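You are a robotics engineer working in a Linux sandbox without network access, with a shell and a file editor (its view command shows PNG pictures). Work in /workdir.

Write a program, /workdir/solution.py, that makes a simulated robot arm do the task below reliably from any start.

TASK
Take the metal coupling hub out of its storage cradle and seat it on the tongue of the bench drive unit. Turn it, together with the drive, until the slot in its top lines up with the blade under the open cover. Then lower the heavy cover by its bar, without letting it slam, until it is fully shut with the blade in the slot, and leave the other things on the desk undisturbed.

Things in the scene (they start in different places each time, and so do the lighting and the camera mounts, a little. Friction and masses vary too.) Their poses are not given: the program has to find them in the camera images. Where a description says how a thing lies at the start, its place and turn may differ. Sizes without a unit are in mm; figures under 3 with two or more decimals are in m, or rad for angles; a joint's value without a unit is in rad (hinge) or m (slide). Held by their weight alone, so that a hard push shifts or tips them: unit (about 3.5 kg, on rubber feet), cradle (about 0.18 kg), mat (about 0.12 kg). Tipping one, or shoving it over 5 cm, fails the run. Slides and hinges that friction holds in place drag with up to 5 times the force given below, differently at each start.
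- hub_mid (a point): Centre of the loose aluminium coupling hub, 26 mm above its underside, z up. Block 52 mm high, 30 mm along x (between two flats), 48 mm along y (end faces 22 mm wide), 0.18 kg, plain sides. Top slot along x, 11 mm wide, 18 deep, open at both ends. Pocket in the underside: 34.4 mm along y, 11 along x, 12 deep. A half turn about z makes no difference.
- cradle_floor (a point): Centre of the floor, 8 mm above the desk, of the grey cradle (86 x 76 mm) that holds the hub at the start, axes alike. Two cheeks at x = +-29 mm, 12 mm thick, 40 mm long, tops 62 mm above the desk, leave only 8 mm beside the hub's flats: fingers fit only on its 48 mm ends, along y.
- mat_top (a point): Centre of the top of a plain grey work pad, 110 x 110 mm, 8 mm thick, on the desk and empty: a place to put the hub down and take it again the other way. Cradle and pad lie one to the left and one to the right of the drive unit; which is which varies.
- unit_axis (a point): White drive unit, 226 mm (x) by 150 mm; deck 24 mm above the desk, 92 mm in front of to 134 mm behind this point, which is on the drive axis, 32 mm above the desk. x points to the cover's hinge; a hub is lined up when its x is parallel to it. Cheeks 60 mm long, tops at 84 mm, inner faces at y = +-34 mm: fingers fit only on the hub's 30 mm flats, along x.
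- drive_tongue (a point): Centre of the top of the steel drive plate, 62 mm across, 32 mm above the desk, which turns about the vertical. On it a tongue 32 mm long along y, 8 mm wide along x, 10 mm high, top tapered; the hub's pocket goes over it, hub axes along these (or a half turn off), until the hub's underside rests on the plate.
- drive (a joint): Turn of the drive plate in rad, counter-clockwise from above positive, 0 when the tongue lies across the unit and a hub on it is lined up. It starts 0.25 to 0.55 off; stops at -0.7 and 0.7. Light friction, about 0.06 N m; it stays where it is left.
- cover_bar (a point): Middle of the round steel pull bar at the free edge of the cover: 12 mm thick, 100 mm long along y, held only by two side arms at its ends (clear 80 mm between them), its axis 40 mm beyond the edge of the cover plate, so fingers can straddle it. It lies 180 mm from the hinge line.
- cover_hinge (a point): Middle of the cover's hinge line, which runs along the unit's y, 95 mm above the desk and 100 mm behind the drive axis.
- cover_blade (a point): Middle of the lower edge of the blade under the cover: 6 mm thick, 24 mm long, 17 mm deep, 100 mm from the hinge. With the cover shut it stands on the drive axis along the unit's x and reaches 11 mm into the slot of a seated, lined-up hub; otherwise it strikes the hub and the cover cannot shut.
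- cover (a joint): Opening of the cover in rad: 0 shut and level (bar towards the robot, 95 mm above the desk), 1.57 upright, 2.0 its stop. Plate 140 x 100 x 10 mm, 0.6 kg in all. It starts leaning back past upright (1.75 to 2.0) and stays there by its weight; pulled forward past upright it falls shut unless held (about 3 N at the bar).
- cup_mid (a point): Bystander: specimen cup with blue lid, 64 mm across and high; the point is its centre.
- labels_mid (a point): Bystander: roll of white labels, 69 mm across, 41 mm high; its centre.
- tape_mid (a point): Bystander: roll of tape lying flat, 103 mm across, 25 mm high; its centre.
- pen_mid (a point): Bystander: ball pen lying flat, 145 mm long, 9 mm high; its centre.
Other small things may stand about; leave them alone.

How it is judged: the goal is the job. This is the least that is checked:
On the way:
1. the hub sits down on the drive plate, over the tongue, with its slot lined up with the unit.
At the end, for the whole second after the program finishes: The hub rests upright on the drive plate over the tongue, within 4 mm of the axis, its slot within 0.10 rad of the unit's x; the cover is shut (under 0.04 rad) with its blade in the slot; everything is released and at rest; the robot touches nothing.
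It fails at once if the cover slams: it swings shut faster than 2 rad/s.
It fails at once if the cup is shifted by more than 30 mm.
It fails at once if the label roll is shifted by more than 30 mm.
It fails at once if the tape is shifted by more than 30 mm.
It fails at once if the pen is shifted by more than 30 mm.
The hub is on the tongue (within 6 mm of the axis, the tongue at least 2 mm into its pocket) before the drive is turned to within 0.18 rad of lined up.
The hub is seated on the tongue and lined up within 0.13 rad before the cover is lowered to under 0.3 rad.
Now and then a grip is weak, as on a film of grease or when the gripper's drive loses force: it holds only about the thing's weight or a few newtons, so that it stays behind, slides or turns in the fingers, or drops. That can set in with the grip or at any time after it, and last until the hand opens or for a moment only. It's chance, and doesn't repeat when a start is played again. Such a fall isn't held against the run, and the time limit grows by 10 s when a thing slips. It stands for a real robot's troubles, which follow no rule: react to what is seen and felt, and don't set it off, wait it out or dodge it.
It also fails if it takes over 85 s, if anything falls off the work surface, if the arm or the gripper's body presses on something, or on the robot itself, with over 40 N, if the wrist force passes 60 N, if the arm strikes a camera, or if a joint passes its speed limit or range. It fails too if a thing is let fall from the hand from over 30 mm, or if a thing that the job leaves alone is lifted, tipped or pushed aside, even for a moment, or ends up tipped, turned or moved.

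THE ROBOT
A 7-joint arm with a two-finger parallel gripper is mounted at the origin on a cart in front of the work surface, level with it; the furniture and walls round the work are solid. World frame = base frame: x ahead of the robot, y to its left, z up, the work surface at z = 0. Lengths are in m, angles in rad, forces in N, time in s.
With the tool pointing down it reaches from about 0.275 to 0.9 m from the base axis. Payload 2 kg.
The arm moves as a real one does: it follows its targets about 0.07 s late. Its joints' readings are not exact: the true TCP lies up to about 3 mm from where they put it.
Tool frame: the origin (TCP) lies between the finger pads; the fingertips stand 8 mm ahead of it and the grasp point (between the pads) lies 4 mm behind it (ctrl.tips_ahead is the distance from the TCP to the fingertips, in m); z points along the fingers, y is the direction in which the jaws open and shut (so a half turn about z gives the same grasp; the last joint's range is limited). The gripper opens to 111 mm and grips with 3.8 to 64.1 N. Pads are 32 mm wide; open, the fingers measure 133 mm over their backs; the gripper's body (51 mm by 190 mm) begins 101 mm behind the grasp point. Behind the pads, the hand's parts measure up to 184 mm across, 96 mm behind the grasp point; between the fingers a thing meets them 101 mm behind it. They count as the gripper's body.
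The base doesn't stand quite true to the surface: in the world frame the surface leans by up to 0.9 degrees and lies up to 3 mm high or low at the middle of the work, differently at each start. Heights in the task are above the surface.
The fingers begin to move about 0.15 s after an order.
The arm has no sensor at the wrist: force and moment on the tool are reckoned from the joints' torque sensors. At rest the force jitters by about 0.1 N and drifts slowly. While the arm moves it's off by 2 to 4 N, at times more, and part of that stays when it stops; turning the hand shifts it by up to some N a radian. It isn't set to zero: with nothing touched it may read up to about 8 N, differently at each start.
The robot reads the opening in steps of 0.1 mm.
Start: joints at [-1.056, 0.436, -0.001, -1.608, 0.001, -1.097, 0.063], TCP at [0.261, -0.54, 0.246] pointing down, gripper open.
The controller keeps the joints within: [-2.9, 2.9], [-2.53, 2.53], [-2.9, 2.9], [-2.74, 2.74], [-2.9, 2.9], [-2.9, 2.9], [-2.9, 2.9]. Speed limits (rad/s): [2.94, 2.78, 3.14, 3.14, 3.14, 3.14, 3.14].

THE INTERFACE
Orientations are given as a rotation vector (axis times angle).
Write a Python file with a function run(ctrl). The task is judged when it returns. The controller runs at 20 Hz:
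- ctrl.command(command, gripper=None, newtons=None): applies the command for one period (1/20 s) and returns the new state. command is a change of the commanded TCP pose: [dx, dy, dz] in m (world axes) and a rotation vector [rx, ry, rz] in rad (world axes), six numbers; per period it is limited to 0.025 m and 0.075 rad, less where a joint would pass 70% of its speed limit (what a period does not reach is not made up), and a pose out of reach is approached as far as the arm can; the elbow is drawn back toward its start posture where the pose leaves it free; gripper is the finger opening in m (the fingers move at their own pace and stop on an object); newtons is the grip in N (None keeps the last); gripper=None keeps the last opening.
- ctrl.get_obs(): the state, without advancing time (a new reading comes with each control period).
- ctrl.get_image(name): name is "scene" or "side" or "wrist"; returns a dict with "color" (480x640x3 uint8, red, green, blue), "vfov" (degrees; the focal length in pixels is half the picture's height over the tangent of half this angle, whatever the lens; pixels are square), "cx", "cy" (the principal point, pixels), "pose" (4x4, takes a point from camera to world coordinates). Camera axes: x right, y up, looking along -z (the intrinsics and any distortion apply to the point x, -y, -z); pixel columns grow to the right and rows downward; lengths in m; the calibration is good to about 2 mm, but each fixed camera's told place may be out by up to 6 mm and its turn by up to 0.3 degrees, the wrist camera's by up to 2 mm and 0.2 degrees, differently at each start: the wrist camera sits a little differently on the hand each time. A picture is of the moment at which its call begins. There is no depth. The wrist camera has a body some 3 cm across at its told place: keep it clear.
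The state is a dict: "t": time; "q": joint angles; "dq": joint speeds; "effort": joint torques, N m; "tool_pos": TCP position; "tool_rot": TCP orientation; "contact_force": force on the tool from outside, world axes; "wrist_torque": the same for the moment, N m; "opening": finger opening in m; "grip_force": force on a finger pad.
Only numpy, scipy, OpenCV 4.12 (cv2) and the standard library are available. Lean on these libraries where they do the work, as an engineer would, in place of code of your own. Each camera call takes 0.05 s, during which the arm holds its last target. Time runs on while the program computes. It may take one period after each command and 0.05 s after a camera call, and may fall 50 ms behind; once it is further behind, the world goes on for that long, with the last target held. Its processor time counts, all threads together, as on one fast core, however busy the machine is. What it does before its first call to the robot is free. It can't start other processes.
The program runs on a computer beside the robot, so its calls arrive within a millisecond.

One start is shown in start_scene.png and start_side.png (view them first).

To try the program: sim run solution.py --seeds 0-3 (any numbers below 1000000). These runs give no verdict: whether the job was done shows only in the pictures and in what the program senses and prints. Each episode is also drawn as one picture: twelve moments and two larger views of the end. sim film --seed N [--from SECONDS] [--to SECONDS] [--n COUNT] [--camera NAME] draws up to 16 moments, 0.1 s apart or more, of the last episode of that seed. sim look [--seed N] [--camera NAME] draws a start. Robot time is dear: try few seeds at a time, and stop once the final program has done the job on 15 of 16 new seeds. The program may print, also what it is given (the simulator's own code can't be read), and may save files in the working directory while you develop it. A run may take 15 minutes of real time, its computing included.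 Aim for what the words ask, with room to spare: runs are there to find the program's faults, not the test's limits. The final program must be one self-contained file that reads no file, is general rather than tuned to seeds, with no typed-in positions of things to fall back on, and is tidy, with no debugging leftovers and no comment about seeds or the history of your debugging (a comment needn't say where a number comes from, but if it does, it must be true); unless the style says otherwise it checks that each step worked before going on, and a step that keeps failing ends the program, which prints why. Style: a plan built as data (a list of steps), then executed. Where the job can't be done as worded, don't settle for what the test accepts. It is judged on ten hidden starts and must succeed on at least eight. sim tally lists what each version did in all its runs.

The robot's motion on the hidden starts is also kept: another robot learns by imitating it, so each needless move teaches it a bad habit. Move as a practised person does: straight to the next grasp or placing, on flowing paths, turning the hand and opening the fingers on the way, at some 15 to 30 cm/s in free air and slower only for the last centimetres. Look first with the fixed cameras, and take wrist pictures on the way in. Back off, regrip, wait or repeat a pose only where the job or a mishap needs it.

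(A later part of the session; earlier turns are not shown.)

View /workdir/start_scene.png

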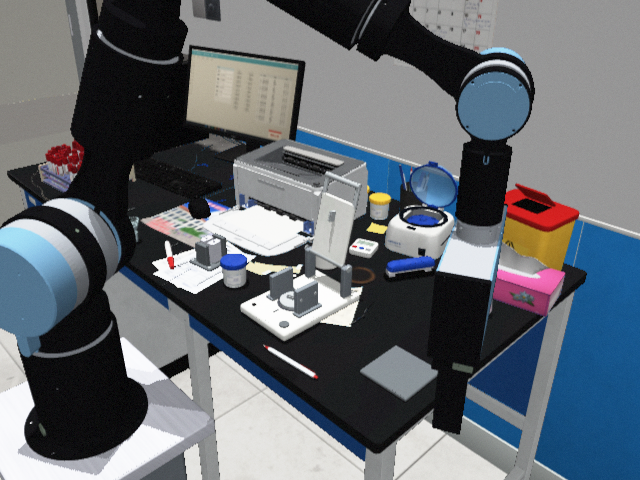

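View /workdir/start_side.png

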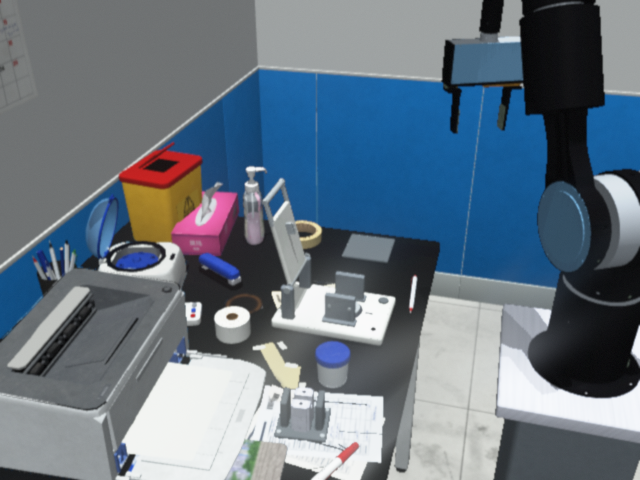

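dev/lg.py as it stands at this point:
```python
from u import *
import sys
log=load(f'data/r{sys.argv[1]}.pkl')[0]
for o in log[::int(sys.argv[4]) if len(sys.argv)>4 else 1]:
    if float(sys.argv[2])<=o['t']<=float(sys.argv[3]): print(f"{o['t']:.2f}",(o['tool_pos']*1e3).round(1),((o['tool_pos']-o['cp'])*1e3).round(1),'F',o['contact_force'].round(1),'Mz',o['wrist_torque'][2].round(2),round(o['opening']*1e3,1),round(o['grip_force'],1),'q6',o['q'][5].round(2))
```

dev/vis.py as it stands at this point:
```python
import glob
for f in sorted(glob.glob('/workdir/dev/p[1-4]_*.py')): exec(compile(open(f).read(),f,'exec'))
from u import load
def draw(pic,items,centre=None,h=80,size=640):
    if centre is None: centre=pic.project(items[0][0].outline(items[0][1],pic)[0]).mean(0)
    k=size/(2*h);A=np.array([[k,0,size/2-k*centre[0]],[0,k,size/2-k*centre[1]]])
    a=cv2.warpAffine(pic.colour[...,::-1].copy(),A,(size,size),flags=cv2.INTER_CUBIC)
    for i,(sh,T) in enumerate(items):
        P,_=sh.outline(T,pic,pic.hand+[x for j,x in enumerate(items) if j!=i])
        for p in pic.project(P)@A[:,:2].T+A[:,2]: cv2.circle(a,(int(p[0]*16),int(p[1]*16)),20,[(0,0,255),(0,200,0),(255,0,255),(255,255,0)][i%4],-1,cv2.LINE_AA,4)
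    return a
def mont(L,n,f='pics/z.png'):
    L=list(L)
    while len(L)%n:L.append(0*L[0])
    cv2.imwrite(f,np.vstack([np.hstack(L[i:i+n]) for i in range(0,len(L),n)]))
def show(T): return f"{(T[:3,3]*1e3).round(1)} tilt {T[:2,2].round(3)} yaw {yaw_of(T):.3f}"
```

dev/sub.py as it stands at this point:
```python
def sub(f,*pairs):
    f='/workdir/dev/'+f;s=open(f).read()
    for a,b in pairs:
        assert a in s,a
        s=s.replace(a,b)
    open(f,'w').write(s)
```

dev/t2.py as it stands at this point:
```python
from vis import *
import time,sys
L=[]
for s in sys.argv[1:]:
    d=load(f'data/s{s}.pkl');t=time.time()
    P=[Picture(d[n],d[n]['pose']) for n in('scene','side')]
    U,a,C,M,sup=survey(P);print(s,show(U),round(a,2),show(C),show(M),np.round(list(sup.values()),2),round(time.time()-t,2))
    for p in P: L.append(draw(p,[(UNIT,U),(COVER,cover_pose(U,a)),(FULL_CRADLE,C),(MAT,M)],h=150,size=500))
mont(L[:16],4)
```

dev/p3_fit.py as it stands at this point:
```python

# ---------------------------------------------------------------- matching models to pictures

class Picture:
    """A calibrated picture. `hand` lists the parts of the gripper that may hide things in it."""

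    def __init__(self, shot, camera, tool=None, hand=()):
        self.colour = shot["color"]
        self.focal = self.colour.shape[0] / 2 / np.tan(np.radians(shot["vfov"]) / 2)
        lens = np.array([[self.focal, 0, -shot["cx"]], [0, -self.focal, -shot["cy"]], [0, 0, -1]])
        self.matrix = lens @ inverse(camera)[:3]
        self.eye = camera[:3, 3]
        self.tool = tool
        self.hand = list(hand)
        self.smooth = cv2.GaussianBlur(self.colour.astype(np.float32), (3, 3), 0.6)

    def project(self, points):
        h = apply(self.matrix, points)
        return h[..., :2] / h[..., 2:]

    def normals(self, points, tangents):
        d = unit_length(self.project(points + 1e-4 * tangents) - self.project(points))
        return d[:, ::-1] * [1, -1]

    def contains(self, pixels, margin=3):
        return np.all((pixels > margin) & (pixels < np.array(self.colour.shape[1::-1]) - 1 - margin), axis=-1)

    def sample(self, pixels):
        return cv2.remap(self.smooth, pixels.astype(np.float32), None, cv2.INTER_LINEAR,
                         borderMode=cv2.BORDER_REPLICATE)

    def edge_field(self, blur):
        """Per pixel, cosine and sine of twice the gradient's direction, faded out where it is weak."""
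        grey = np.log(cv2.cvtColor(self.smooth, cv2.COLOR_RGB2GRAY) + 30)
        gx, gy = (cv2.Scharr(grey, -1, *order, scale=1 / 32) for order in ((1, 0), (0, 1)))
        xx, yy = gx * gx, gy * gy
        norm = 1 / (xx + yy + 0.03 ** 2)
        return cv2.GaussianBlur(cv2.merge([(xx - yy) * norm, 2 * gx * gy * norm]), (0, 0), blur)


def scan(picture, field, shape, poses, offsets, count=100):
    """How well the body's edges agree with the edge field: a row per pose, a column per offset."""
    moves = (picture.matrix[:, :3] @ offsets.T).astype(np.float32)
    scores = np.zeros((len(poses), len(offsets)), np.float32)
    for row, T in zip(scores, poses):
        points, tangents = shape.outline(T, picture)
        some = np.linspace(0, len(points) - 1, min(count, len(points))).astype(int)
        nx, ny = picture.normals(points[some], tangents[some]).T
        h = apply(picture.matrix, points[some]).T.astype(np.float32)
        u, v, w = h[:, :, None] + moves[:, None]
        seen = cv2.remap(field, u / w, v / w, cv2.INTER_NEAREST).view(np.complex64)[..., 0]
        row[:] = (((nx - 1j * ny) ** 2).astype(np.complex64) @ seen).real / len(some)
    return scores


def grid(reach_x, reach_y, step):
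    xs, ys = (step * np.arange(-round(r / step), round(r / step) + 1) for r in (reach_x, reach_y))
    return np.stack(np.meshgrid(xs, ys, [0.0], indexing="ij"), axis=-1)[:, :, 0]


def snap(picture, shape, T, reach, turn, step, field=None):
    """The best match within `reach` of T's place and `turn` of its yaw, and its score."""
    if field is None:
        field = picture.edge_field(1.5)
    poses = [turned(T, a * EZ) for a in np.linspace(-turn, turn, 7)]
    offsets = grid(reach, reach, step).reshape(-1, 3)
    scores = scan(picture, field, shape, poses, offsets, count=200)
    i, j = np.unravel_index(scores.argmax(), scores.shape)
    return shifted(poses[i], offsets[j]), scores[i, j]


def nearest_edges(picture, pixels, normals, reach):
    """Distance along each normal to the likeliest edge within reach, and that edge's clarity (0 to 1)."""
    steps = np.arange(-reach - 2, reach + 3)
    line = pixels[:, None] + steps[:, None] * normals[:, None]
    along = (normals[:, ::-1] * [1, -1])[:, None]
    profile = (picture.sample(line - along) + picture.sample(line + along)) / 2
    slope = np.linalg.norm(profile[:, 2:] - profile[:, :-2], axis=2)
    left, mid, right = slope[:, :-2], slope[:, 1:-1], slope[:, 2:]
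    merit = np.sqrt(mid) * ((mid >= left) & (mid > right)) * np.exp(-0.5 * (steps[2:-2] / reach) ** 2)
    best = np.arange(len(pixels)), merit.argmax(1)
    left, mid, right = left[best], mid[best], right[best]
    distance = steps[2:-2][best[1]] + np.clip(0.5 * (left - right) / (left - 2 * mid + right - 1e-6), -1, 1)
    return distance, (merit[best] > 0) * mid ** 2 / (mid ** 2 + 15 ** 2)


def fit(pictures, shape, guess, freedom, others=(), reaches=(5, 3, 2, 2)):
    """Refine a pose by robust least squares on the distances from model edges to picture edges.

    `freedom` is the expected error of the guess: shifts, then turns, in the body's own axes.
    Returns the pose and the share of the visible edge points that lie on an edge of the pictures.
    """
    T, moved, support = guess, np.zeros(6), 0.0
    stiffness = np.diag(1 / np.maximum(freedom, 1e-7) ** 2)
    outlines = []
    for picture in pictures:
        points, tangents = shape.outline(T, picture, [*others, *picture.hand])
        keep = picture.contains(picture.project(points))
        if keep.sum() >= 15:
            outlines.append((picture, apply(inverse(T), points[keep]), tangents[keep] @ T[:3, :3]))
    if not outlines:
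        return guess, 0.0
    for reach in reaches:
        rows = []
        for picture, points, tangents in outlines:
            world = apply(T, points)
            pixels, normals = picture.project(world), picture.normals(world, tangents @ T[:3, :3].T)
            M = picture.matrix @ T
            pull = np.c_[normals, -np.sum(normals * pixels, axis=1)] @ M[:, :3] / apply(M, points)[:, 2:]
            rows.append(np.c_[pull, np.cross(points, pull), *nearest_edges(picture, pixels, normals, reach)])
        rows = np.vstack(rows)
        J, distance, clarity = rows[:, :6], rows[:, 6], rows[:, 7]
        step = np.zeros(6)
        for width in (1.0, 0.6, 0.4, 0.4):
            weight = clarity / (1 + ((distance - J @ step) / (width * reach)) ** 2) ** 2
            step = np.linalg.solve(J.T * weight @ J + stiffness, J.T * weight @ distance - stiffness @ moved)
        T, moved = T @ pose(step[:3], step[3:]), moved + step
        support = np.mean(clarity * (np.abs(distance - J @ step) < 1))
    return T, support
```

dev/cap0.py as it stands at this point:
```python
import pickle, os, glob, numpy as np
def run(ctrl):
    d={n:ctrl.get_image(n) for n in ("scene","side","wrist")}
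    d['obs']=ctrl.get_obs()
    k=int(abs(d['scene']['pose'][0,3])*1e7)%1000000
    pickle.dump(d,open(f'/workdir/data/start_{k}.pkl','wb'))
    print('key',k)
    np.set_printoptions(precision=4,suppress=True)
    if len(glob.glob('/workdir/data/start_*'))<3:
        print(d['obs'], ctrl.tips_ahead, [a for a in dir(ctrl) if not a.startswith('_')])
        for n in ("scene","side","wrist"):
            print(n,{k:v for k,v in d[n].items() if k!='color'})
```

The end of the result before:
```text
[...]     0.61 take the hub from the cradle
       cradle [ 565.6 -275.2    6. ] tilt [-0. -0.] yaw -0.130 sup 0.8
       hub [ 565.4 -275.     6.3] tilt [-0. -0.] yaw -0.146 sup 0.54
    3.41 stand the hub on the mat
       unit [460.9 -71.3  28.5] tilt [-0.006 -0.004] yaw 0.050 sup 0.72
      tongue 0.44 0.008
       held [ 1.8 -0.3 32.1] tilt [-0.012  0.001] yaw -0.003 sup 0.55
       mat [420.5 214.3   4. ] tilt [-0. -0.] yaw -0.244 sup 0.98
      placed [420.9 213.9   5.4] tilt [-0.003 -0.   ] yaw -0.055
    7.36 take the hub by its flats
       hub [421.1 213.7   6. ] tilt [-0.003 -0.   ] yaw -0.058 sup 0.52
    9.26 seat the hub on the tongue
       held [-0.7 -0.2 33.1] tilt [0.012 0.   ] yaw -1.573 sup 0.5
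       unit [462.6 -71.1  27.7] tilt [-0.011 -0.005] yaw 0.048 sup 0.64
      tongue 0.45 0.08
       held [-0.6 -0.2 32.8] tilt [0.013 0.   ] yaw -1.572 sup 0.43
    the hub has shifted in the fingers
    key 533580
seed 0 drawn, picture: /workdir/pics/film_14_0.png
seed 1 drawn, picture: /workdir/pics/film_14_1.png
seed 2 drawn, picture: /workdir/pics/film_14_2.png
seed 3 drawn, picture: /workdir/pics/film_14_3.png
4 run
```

```bash
cd /workdir; python3 dev/lg.py 1 10.2 12; echo; python3 - <<'E'
import sys;sys.path.insert(0,'dev')
from vis import *
for s in (2,3):
    log=load(f'data/r{s}.pkl')[0];print([(round(o['t'],2),o['contact_force'].round(0).tolist()) for o in log if np.linalg.norm(o['contact_force']-log[0]['contact_force'])>12])
L=[]
for s,ks in ((1,(6,8,9)),(3,(1,5,8)),(2,(1,3,8))):
    N=load(f'data/r{s}.pkl')[2]
    for k in ks:
        n,c,px,sup,*_=N[k];ce=px.mean(0);h=90 if n!='unit' else 240;z=320/h;A=np.array([[z,0,320-z*ce[0]],[0,z,320-z*ce[1]]])
        a=cv2.warpAffine(c[...,::-1].copy(),A,(640,640),flags=cv2.INTER_CUBIC)
        for p in px*z+A[:,2]: cv2.circle(a,(int(p[0]*16),int(p[1]*16)),20,(0,0,255),-1,cv2.LINE_AA,4)
        cv2.putText(a,f'{s} {n} {sup:.2f}',(5,20),0,.7,(0,255,255),2);L.append(a)
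mont(L,3)
E
```

View /workdir/pics/z.png

```text
10.24 [506.1 -25.5 147.9] [-5.1 15.5  1.3] F [-0.5 -1.7 -2.6] Mz -0.06 29.8 44.7 q6 -0.62
10.29 [509.7 -38.1 148.2] [-5.1 15.5  1.3] F [ 0.1 -1.5 -2.4] Mz -0.03 29.8 44.7 q6 -0.6
10.39 [514.2 -59.1 149. ] [-4.6  7.   1.8] F [-0.7 -2.2 -1.7] Mz -0.08 29.8 44.7 q6 -0.59
10.44 [516.3 -66.2 148.9] [-6.9 12.3  1.6] F [-0.6  0.1 -1.2] Mz -0.02 29.8 44.7 q6 -0.58
10.49 [520.2 -74.9 148.6] [-6.9 13.7  2.3] F [ 0.2  0.4 -1. ] Mz 0.04 29.8 44.7 q6 -0.57
10.54 [524.6 -85.2 148.2] [-5.9 11.5  3.9] F [-0.3 -1.  -2.9] Mz -0.04 29.8 44.7 q6 -0.56
10.59 [528.6 -95.2 147.4] [-4.8  7.3  6.3] F [ 0.8 -2.4 -1.9] Mz -0.0 29.8 44.7 q6 -0.55
10.64 [ 531.8 -103.4  145.4] [-4.   2.6  8.7] F [ 0.4 -3.1 -1.5] Mz -0.04 29.8 44.7 q6 -0.54
10.69 [ 534.2 -109.1  141.8] [-3.  -1.4 10.5] F [ 0.2 -3.4 -1.5] Mz -0.06 29.8 44.7 q6 -0.53
10.74 [ 536.3 -111.7  136.8] [-1.4 -4.4 11.9] F [ 1.1 -3.8 -0.8] Mz -0.01 29.8 44.7 q6 -0.51
10.79 [ 538.  -111.4  130.3] [-0.2 -4.5 11.8] F [ 1.2 -2.5 -0.6] Mz 0.02 29.8 44.7 q6 -0.5
10.89 [ 537.3 -107.9  117.2] [-1.4 -1.4  4.7] F [ 0.9 -1.2 -2.4] Mz 0.08 29.8 44.7 q6 -0.48
10.94 [ 537.5 -106.2  112.9] [-1.5  0.2  5.8] F [ 0.3 -1.3 -2.2] Mz 0.01 29.8 44.7 q6 -0.47
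10.99 [ 539.1 -104.6  108.5] [-0.1  1.6  6.3] F [ 1.3 -0.9 -1.7] Mz 0.06 29.8 44.7 q6 -0.46
11.04 [ 540.  -103.6  103.8] [0.8 2.6 6. ] F [ 1.3 -0.5 -2.3] Mz 0.08 29.8 44.7 q6 -0.44
11.09 [ 540.  -103.5   99. ] [0.8 2.8 5.1] F [ 0.8 -0.7 -2.4] Mz 0.04 29.8 44.7 q6 -0.43
11.14 [ 539.5 -103.9   94.6] [0.6 2.9 3.8] F [ 0.8 -1.3 -3.2] Mz 0.03 29.8 44.7 q6 -0.42
11.19 [ 538.8 -104.6   91. ] [0.3 2.7 2.8] F [ 0.7 -1.3 -2.2] Mz 0.03 29.8 44.7 q6 -0.41
11.24 [ 538.4 -105.4   88.2] [-0.1  2.2  2.2] F [ 0.1 -2.  -2.6] Mz -0.04 29.8 44.7 q6 -0.41
11.29 [ 538.2 -106.2   86.1] [-0.3  1.6  2. ] F [ 0.3 -2.5 -2.7] Mz -0.04 29.8 44.7 q6 -0.4
11.34 [ 538.2 -106.9   84.5] [-0.3  1.   1.9] F [ 0.3 -1.9 -2.3] Mz -0.0 29.8 44.7 q6 -0.39
11.39 [ 538.4 -107.4   83.3] [-0.1  0.5  1.7] F [ 0.9 -2.  -2.1] Mz 0.01 29.8 44.7 q6 -0.39
11.44 [ 538.6 -107.6   82.3] [0.  0.2 1.8] F [ 0.6 -2.2 -2.1] Mz 0.0 29.8 44.7 q6 -0.39
11.49 [ 538.7 -107.8   81.4] [ 0.2 -0.2  2.1] F [ 0.9 -2.2 -1.9] Mz 0.02 29.8 44.7 q6 -0.39
11.54 [ 538.8 -108.1   80.5] [ 0.3 -0.6  2.2] F [ 0.8 -2.1 -1.8] Mz 0.02 29.8 44.7 q6 -0.38
11.59 [ 538.8 -108.1   79.4] [ 0.3 -0.9  2.3] F [ 0.8 -2.1 -1.7] Mz 0.02 29.8 44.7 q6 -0.38
11.64 [ 538.6 -108.    78.3] [ 0.2 -1.   2.3] F [ 0.9 -2.3 -1.9] Mz 0.01 29.8 44.7 q6 -0.38
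11.69 [ 538.5 -107.7   77.1] [ 0.1 -1.   2.2] F [ 0.6 -2.5 -2.2] Mz -0.01 29.8 44.7 q6 -0.37
11.74 [ 538.4 -107.4   75.9] [ 0.1 -0.8  2.1] F [ 0.  -2.6  3.3] Mz -0.05 29.8 44.7 q6 -0.37

[(6.63, [-10.0, -0.0, 55.0]), (6.68, [-5.0, -1.0, 16.0]), (11.73, [-2.0, -1.0, 9.0]), (11.78, [-3.0, -1.0, 13.0]), (11.83, [-2.0, -2.0, 9.0]), (15.48, [6.0, -1.0, 7.0]), (18.23, [-2.0, 6.0, 12.0]), (18.28, [-2.0, 8.0, 20.0]), (18.33, [1.0, 8.0, 5.0])]
[(7.16, [-5.0, 1.0, 24.0]), (7.21, [-5.0, 0.0, 25.0])]
```

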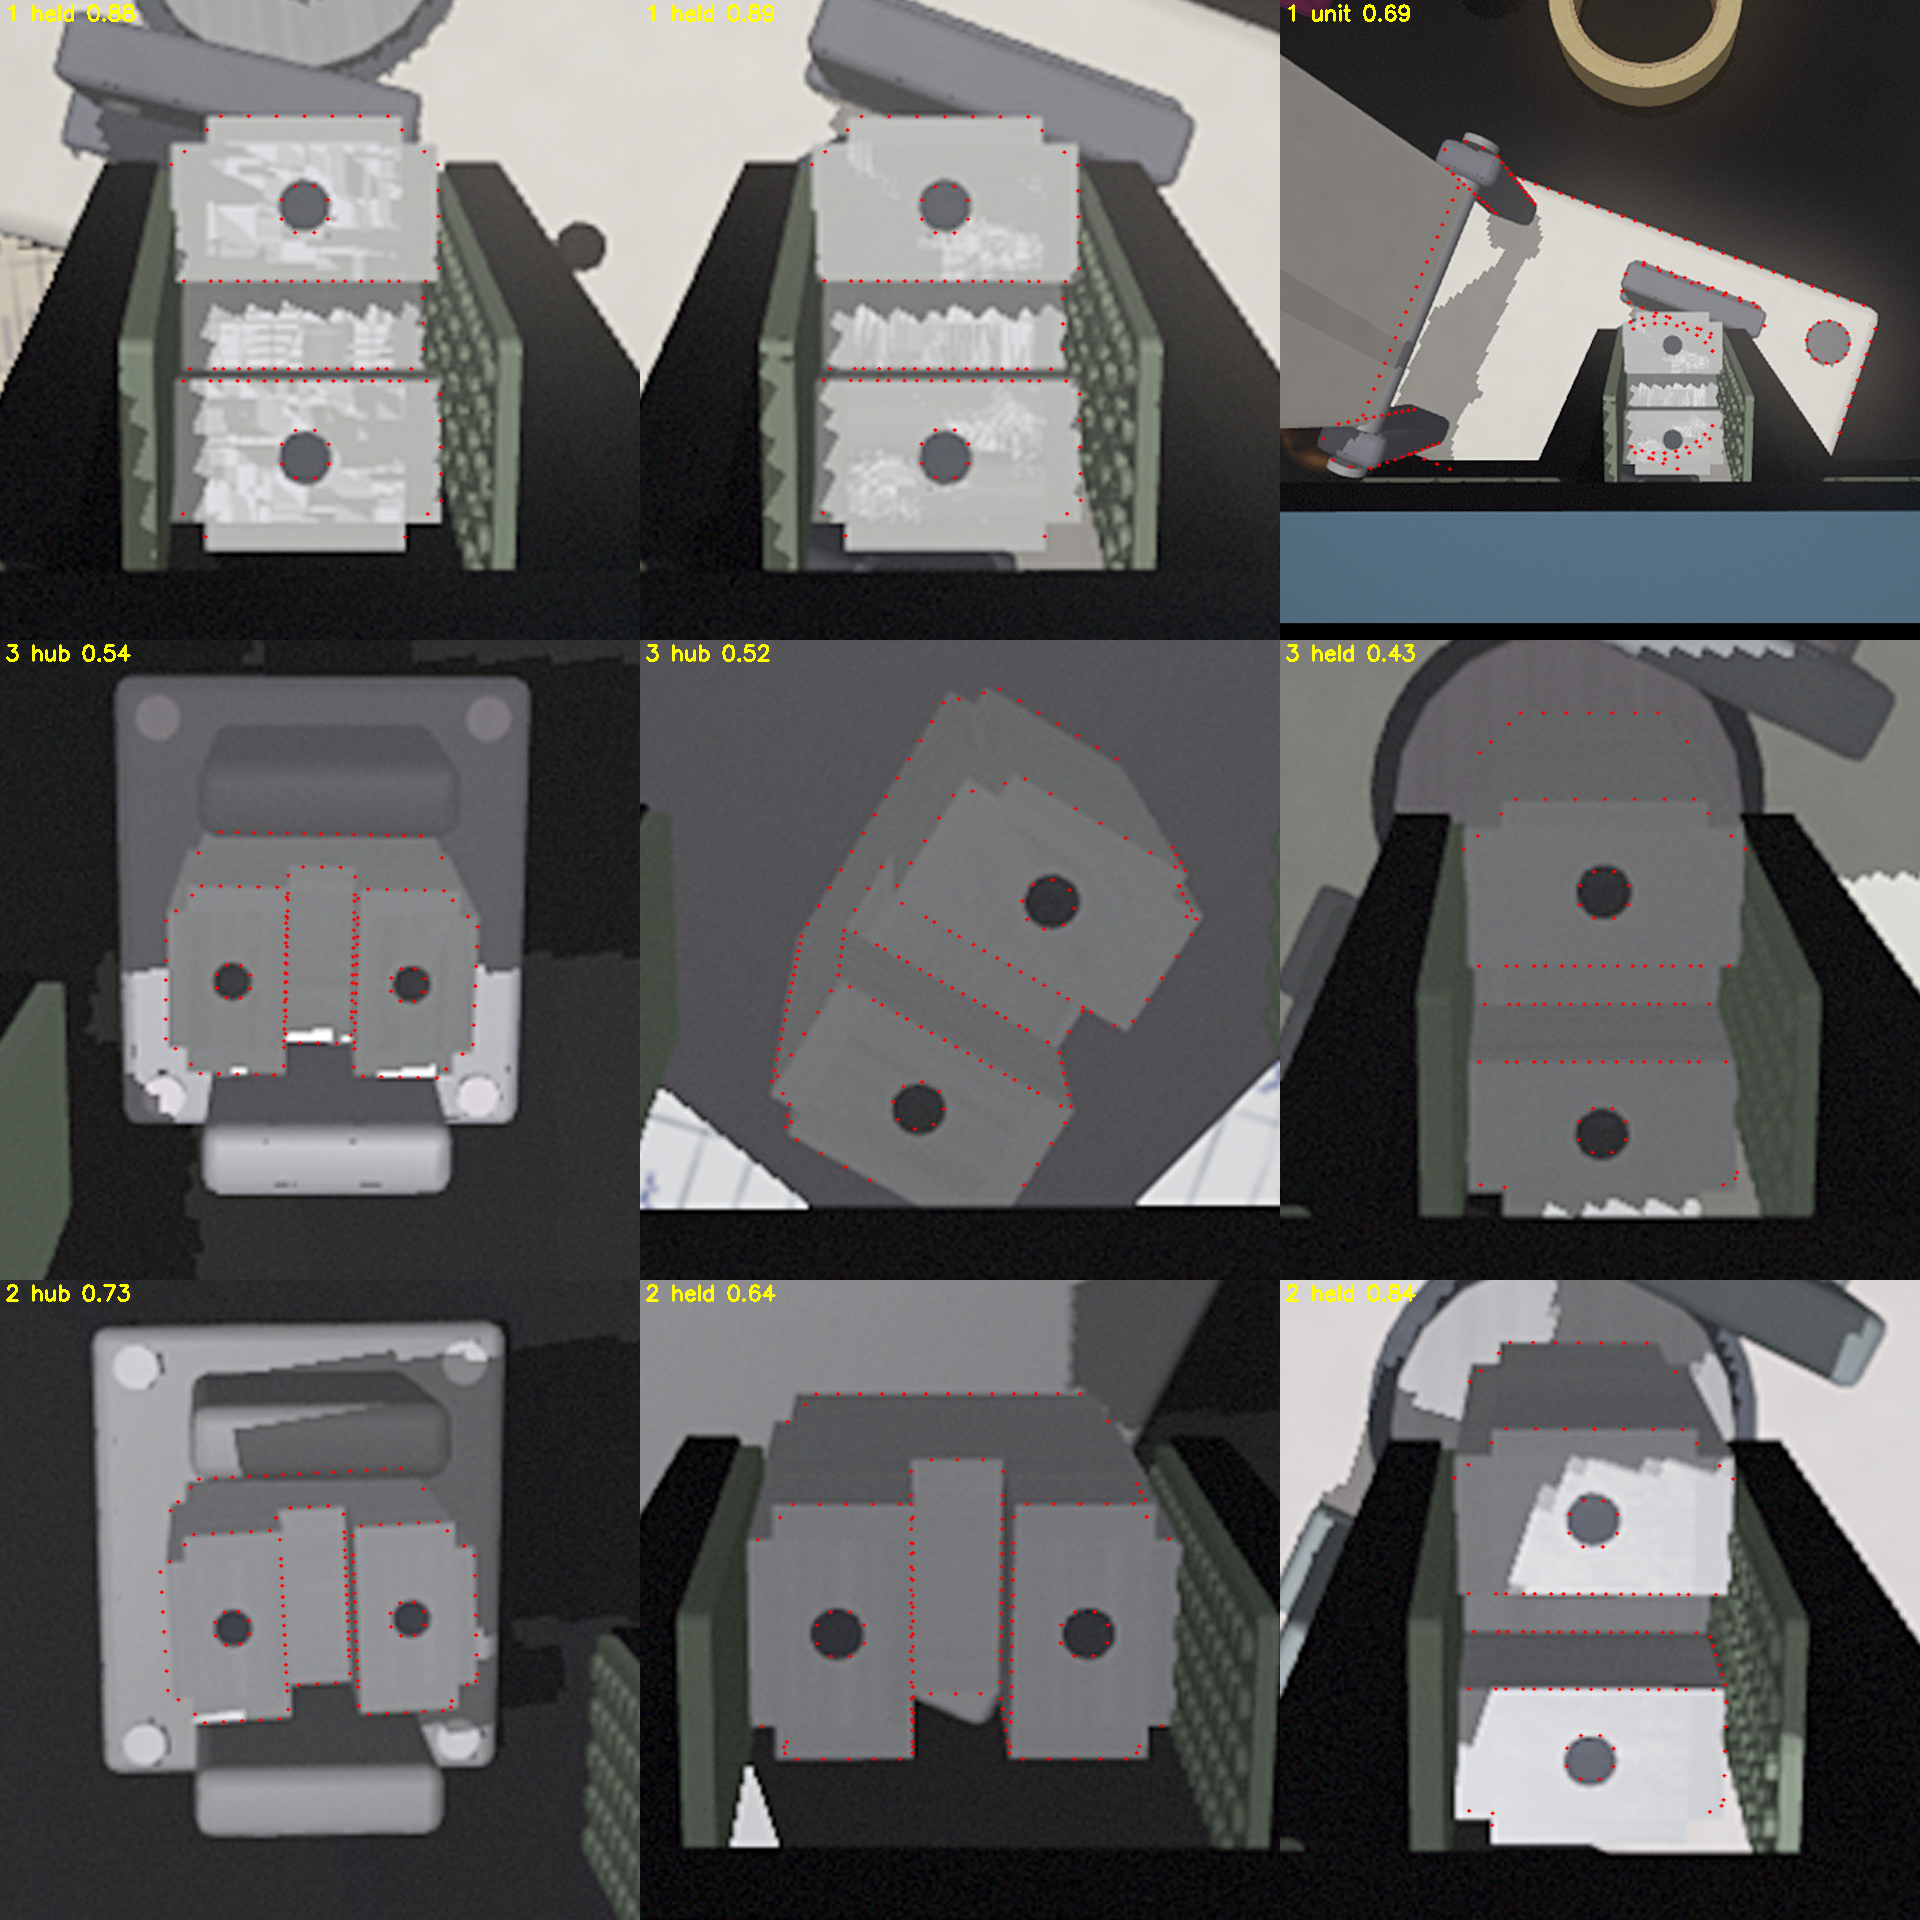

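```bash
cd /workdir; python3 - <<'E'
import sys;sys.path.insert(0,'dev')
from sub import sub
sub('p3_fit.py',("mid ** 2 / (mid ** 2 + 15 ** 2)","mid ** 3 / (mid ** 3 + 9 ** 3)"))
E
cat > dev/bundle.py <<'E'
from vis import *
import sys,os
from scipy.spatial import cKDTree
def pics(seed):
    log,ims,N=load(f'data/r{seed}.pkl');out=[]
    for n,c,px,sup,T,M,eye,tool in N:
        im=[i for i in ims if i['color'] is c or np.array_equal(i['color'][:50],c[:50])][0]
        p=Picture(im,im['pose'],tool,[(GRIPPER_BODY,tool)]+[(FINGER,tool@pose(rotvec=a*EZ)@pose(EY*im['obs']['opening']/2)) for a in (0,np.pi)]);p.matrix=M;p.eye=eye;p.t=im['obs']['t'];out.append((n,p,T))
    return out
def bundle(build,g,data,freedom,sig=2):
    g=np.array(g,float);g0=g.copy()
    for it in range(6):
        S=build(g);SS=[build(g+.01*e) for e in np.eye(len(g))];H=np.eye(len(g))/sig**2;b=-H@(g-g0);sups=[];dz=[]
        for p,T0,oth in data:
            T,s=fit([p],S,T0,freedom,oth,(3,2,2));sups.append(s);dz.append(T[2,3]-T0[2,3])
            P,t=S.outline(T,p,oth+p.hand);k=p.contains(p.project(P));P,t=P[k],t[k];px=p.project(P);n=p.normals(P,t);d,c=nearest_edges(p,px,n,3);w=c/(1+(d/(1.6 if it<3 else .8))**2)**2
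            J=[]
            for s2 in SS:
                Q=s2.outline(T,p)[0];e,i=cKDTree(Q).query(P);J.append(np.sum((p.project(Q[i])-px)*n,1)/.01*(e<5e-5))
            for e in np.eye(6)*1e-5: J.append(np.sum((p.project(apply(T@pose(e[:3],e[3:])@inverse(T),P))-px)*n,1)/1e-5)
            J=np.array(J).T;A=J.T*w@J;r=J.T*w@d;m=len(g);A[m:,m:]+=np.diag(1/np.maximum(freedom,1e-6)**2);K=A[:m,m:]@np.linalg.inv(A[m:,m:]);H=H+A[:m,:m]-K@A[m:,:m];b=b+r[:m]-K@r[m:]
        g+=np.linalg.solve(H,b)
    print(g.round(2),'sd',np.sqrt(np.diag(np.linalg.inv(H))).round(2),'sup',np.mean(sups).round(3),'dz',np.mean(dz)*1e3)
if __name__=='__main__':
  D={k:[] for k in('unit','hub','mat','cradle','cover')}
  for s,a in ((1,1.81),(2,1.85),(3,1.99),(5,1.9)):
    H=None
    for n,p,T in pics(s):
        if n=='held':H=inverse(p.tool)@T
        hub=[(HUB,p.tool@(H if H is not None else inverse(pose(.032*EZ,np.pi*EX))))]
        if n=='unit':U=T;D[n].append((p,T,hub+[(COVER,cover_pose(T,a))]))
        if n=='mat':D[n].append((p,T,hub))
        if n=='cradle':C=T;D[n].append((p,T,[(HUB,T)]))
        if n in('hub','held'):D['hub'].append((p,T,[(CRADLE,C)]))
        if n=='cover':D[n].append((p,T,[(UNIT,U)]))
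  def unit(g):
    r,cy,cr,fx,fy,fz,px,p0,p1,rr,rz,pr,dr,dz,kr,kz,dx,fi=g
    return Shape([box((-92,134),75,(-30,-8),r)]+[box(30,(34*s,cy*s),(-8,52),cr) for s in BOTH]+[box(fx,(fi*s,fy*s),(-10,fz),1.5) for s in BOTH]+[box((100-px,100+px),(p0*s,p1*s),(-12,73),3) for s in BOTH],[ring(0,0,rz,rr,36),ring(0,0,0,pr,36),ring(-dx,50,dz,dr,8),ring(-dx,-50,kz,kr)],step=7)
  bundle(unit,[6,46,2,34,55,-3,10,52,64,35,-7,31,4.5,-7,10.5,-6,70,33],D['unit'],[.005]*3+[.01,.01,.05])
  def hub(g):
    a,b,c,d,e,y,r=g
    return Shape([box(x,y,(0,34)) for x,y in((a,b),(c,d))]+[box(x,(e*s,y*s),(34,52)) for x,y in((a,b),(c,d)) for s in BOTH],[ring(0,y*s,52.1,r,8) for s in BOTH],step=3)
  bundle(hub,[15,20,11,24,5.5,13.5,2.8],D['hub'],[.005]*3+[.005,.005,.05],1)
  bundle(lambda g:Shape([box(43,38,(-8,0),g[0])]+[box((23*s,35*s),20,(-4,54),g[1]) for s in BOTH],[ring(g[2]*a,g[3]*b,g[4],g[5],8) for a in BOTH for b in BOTH]),[3,3,36,30,1,4],D['cradle'],[.005]*3+[.008,.008,.05],1)
E
python3 dev/bundle.py
```

```bash
cd /workdir; cat > dev/cap0.py <<'E'
import pickle
def run(ctrl):
    d={n:ctrl.get_image(n) for n in ("scene","side","wrist")}
    d['obs']=ctrl.get_obs()
    k=int(abs(d['scene']['pose'][0,3])*1e7)%1000000
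    pickle.dump(d,open(f'/workdir/data/start_{k}.pkl','wb'))
    print('key',k)
E
sim run dev/cap0.py --seeds 8-39 > /tmp/o; awk '/^seed [0-9]+:/{s=$2;sub(":","",s)} /^ *key /{system("mv data/start_"$2".pkl data/s"s".pkl")}' /tmp/o; python3 dev/t2.py $(seq 8 39) | sed 's/tilt \[[^]]*\]//g' | paste - -
```

```text
[ 5.73 46.11  1.79 34.37 55.39 -4.41 10.41 51.08 64.84 35.83 -7.33 30.58  4.78 -6.81 10.94 -5.77 70.17 32.63] sd [0.35 0.11 0.45 0.1  0.11 0.63 0.13 0.09 0.1  0.08 0.6  0.05 0.09 0.66 0.07 0.45 0.11 0.1 ] sup 0.896 dz 0.026008311959550244
[15.1  21.15 11.09 24.13  5.47 14.04  2.91] sd [0.07 0.1  0.07 0.1  0.03 0.07 0.03] sup 0.845 dz -1.4075955463138023
[ 3.03  3.27 36.3  30.16  1.53  3.9 ] sd [0.72 0.74 0.13 0.12 0.65 0.07] sup 0.895 dz -0.40328249953047474
```

```text
    [0.22 0.63 0.75 0.48]	8 [481.1 -41.1  32. ]  yaw 0.114 1.9 [464.1 208.6   8. ]  yaw 0.086 [ 436.5 -309.2    8. ]  yaw -0.103 [0.75 0.63 0.75] 0.68
    [0.24 0.6  0.58 0.44]	9 [479.2  -6.9  32. ]  yaw 0.115 2.03 [445.6 300.4   8. ]  yaw 0.529 [ 462.3 -272.1    8. ]  yaw -0.199 [0.62 0.6  0.58] 0.66
    [0.57 0.31 0.39 0.7 ]	10 [523.5 -49.   32. ]  yaw -0.141 2.02 [ 535.5 -308.2    8. ]  yaw 0.157 [466.2 194.8   8. ]  yaw -0.059 [0.66 0.57 0.7 ] 0.59
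    [0.2  0.63 0.63 0.52]	11 [531.1 -27.6  32. ]  yaw -0.183 1.93 [439.3 229.4   8. ]  yaw -0.690 [ 431.8 -271.4    8. ]  yaw -0.237 [0.66 0.63 0.63] 0.6
    [0.41 0.33 0.6  0.77]	12 [459.   76.3  32. ]  yaw -0.121 2.01 [ 590.8 -326.3    8. ]  yaw -0.594 [460.6 242.3   8. ]  yaw -0.282 [0.65 0.41 0.77] 0.59
    [0.69 0.33 0.45 0.74]	13 [525.4 -37.9  32. ]  yaw -0.091 2.03 [ 396.3 -277.9    8. ]  yaw -0.921 [418.  159.8   8. ]  yaw 0.316 [0.68 0.69 0.74] 0.6
    [0.34 0.67 0.72 0.5 ]	14 [ 532.9 -133.2   32. ]  yaw 0.145 2.0 [462.3 216.5   8. ]  yaw -0.015 [ 505.2 -313.3    8. ]  yaw 0.099 [0.7  0.67 0.72] 0.62
    [0.26 0.69 0.73 0.48]	15 [505.1 -82.   32. ]  yaw -0.186 1.87 [422.2 242.8   8. ]  yaw -0.389 [ 396.5 -297.2    8. ]  yaw 0.219 [0.62 0.69 0.73] 0.65
    [0.66 0.31 0.48 0.74]	16 [474.   -4.2  32. ]  yaw -0.064 2.04 [ 567.1 -176.8    8. ]  yaw 0.972 [484.6 165.8   8. ]  yaw 0.195 [0.67 0.66 0.74] 0.61
    [0.42 0.67 0.52 0.48]	17 [485.2 -25.7  32. ]  yaw -0.054 1.76 [480.7 161.3   8. ]  yaw 0.088 [ 554.8 -318.7    8. ]  yaw 0.024 [0.7  0.67 0.52] 0.62
    [0.31 0.68 0.73 0.46]	18 [ 491. -115.   32.]  yaw -0.170 1.89 [457.9 176.1   8. ]  yaw -0.063 [ 444.8 -296.9    8. ]  yaw 0.030 [0.67 0.68 0.73] 0.62
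    [0.2  0.71 0.66 0.48]	19 [494.2 -16.5  32. ]  yaw -0.174 1.99 [447.4 218.9   8. ]  yaw 0.275 [ 378.6 -227.6    8. ]  yaw -0.156 [0.66 0.71 0.66] 0.67
    [0.29 0.6  0.66 0.48]	20 [501.4  -5.6  32. ]  yaw 0.008 1.84 [452.4 223.4   8. ]  yaw 0.818 [ 391.1 -190.5    8. ]  yaw -0.194 [0.65 0.6  0.66] 0.59
    [0.3  0.61 0.79 0.45]	21 [517.5 -75.3  32. ]  yaw -0.161 2.02 [459.9 148.7   8. ]  yaw -1.035 [ 479.2 -258.3    8. ]  yaw 0.417 [0.68 0.61 0.79] 0.57
    [0.23 0.7  0.79 0.5 ]	22 [467.8 -89.2  32. ]  yaw 0.064 1.85 [395.1 171.2   8. ]  yaw 0.185 [ 482.  -251.7    8. ]  yaw 0.062 [0.62 0.7  0.79] 0.57
    [0.67 0.33 0.71 0.74]	23 [494.   62.6  32. ]  yaw -0.152 1.89 [ 456.9 -243.7    8. ]  yaw -0.579 [479.4 278.2   8. ]  yaw 0.124 [0.62 0.67 0.74] 0.59
    [0.69 0.31 0.43 0.83]	24 [521.9 -52.3  32. ]  yaw -0.001 1.83 [ 445.2 -280.5    8. ]  yaw -0.813 [415.1 238.3   8. ]  yaw 0.353 [0.65 0.69 0.83] 0.6
    [0.75 0.33 0.57 0.77]	25 [465.6 -46.1  32. ]  yaw -0.056 2.03 [ 404.  -218.7    8. ]  yaw 0.208 [449.  182.1   8. ]  yaw 0.535 [0.59 0.75 0.77] 0.58
    [0.34 0.69 0.66 0.54]	26 [482.8 -93.2  32. ]  yaw 0.085 2.0 [465.1 243.    8. ]  yaw -0.391 [ 465.8 -284.8    8. ]  yaw 0.283 [0.66 0.69 0.66] 0.59
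    [0.69 0.32 0.42 0.62]	27 [436.   17.1  32. ]  yaw -0.074 2.0 [ 381.1 -227.8    8. ]  yaw -0.742 [487.9 282.3   8. ]  yaw -0.444 [0.64 0.69 0.62] 0.69
    [0.71 0.31 0.4  0.6 ]	28 [520.9 -45.2  32. ]  yaw -0.190 2.01 [ 380.1 -171.6    8. ]  yaw 0.772 [455.6 140.2   8. ]  yaw 0.331 [0.69 0.71 0.6 ] 0.68
    [0.64 0.32 0.48 0.68]	29 [468.7 -60.8  32. ]  yaw -0.088 1.76 [ 537.2 -292.6    8. ]  yaw 0.114 [528.9 120.2   8. ]  yaw -0.362 [0.62 0.64 0.68] 0.63
    [0.22 0.66 0.75 0.44]	30 [482.8  -2.3  32. ]  yaw 0.028 1.87 [468.2 226.    8. ]  yaw -0.755 [ 406.4 -309.6    8. ]  yaw 0.052 [0.71 0.66 0.75] 0.59
    [0.64 0.31 0.51 0.77]	31 [514.3 -49.4  32. ]  yaw -0.005 1.73 [ 591.1 -194.8    8. ]  yaw -0.007 [468.  219.6   8. ]  yaw 0.598 [0.62 0.64 0.77] 0.57
    [0.28 0.69 0.68 0.53]	32 [516.6 -63.9  32. ]  yaw -0.064 1.76 [479.5 197.6   8. ]  yaw 0.272 [ 455.9 -302.5    8. ]  yaw -0.116 [0.63 0.69 0.68] 0.58
    [0.74 0.35 0.45 0.78]	33 [464.7 -78.8  32. ]  yaw -0.099 2.02 [ 407.4 -321.5    8. ]  yaw -0.270 [470.7 258.9   8. ]  yaw -0.114 [0.66 0.74 0.78] 0.6
    [0.25 0.64 0.66 0.45]	34 [501.6 -72.8  32. ]  yaw 0.064 1.85 [450.6 177.2   8. ]  yaw 0.166 [ 451.  -272.6    8. ]  yaw -0.242 [0.66 0.64 0.66] 0.61
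    [0.24 0.76 0.63 0.46]	35 [447.1   9.8  32. ]  yaw 0.175 1.89 [432.5 245.4   8. ]  yaw 0.881 [ 461.3 -183.5    8. ]  yaw -0.256 [0.71 0.76 0.63] 0.61
    [0.72 0.34 0.49 0.67]	36 [ 465.  -141.4   32. ]  yaw -0.039 1.84 [ 422.8 -303.7    8. ]  yaw 0.214 [422.9 112.9   8. ]  yaw -0.324 [0.67 0.72 0.67] 0.64
    [0.68 0.27 0.56 0.76]	37 [468.6 -41.9  32. ]  yaw 0.080 1.78 [ 523.5 -201.6    8. ]  yaw -0.074 [497.  191.2   8. ]  yaw 0.329 [0.65 0.68 0.76] 0.64
    [0.26 0.63 0.65 0.48]	38 [485.8 -66.3  32. ]  yaw 0.055 1.79 [422.1 184.7   8. ]  yaw -0.335 [ 479.  -286.7    8. ]  yaw -0.424 [0.64 0.63 0.65] 0.61
    [0.29 0.66 0.77 0.54]	39 [ 449.  -119.4   32. ]  yaw -0.080 2.0 [476.2 238.7   8. ]  yaw -0.651 [ 485.3 -305.5    8. ]  yaw 0.409 [0.65 0.66 0.77] 0.61
```

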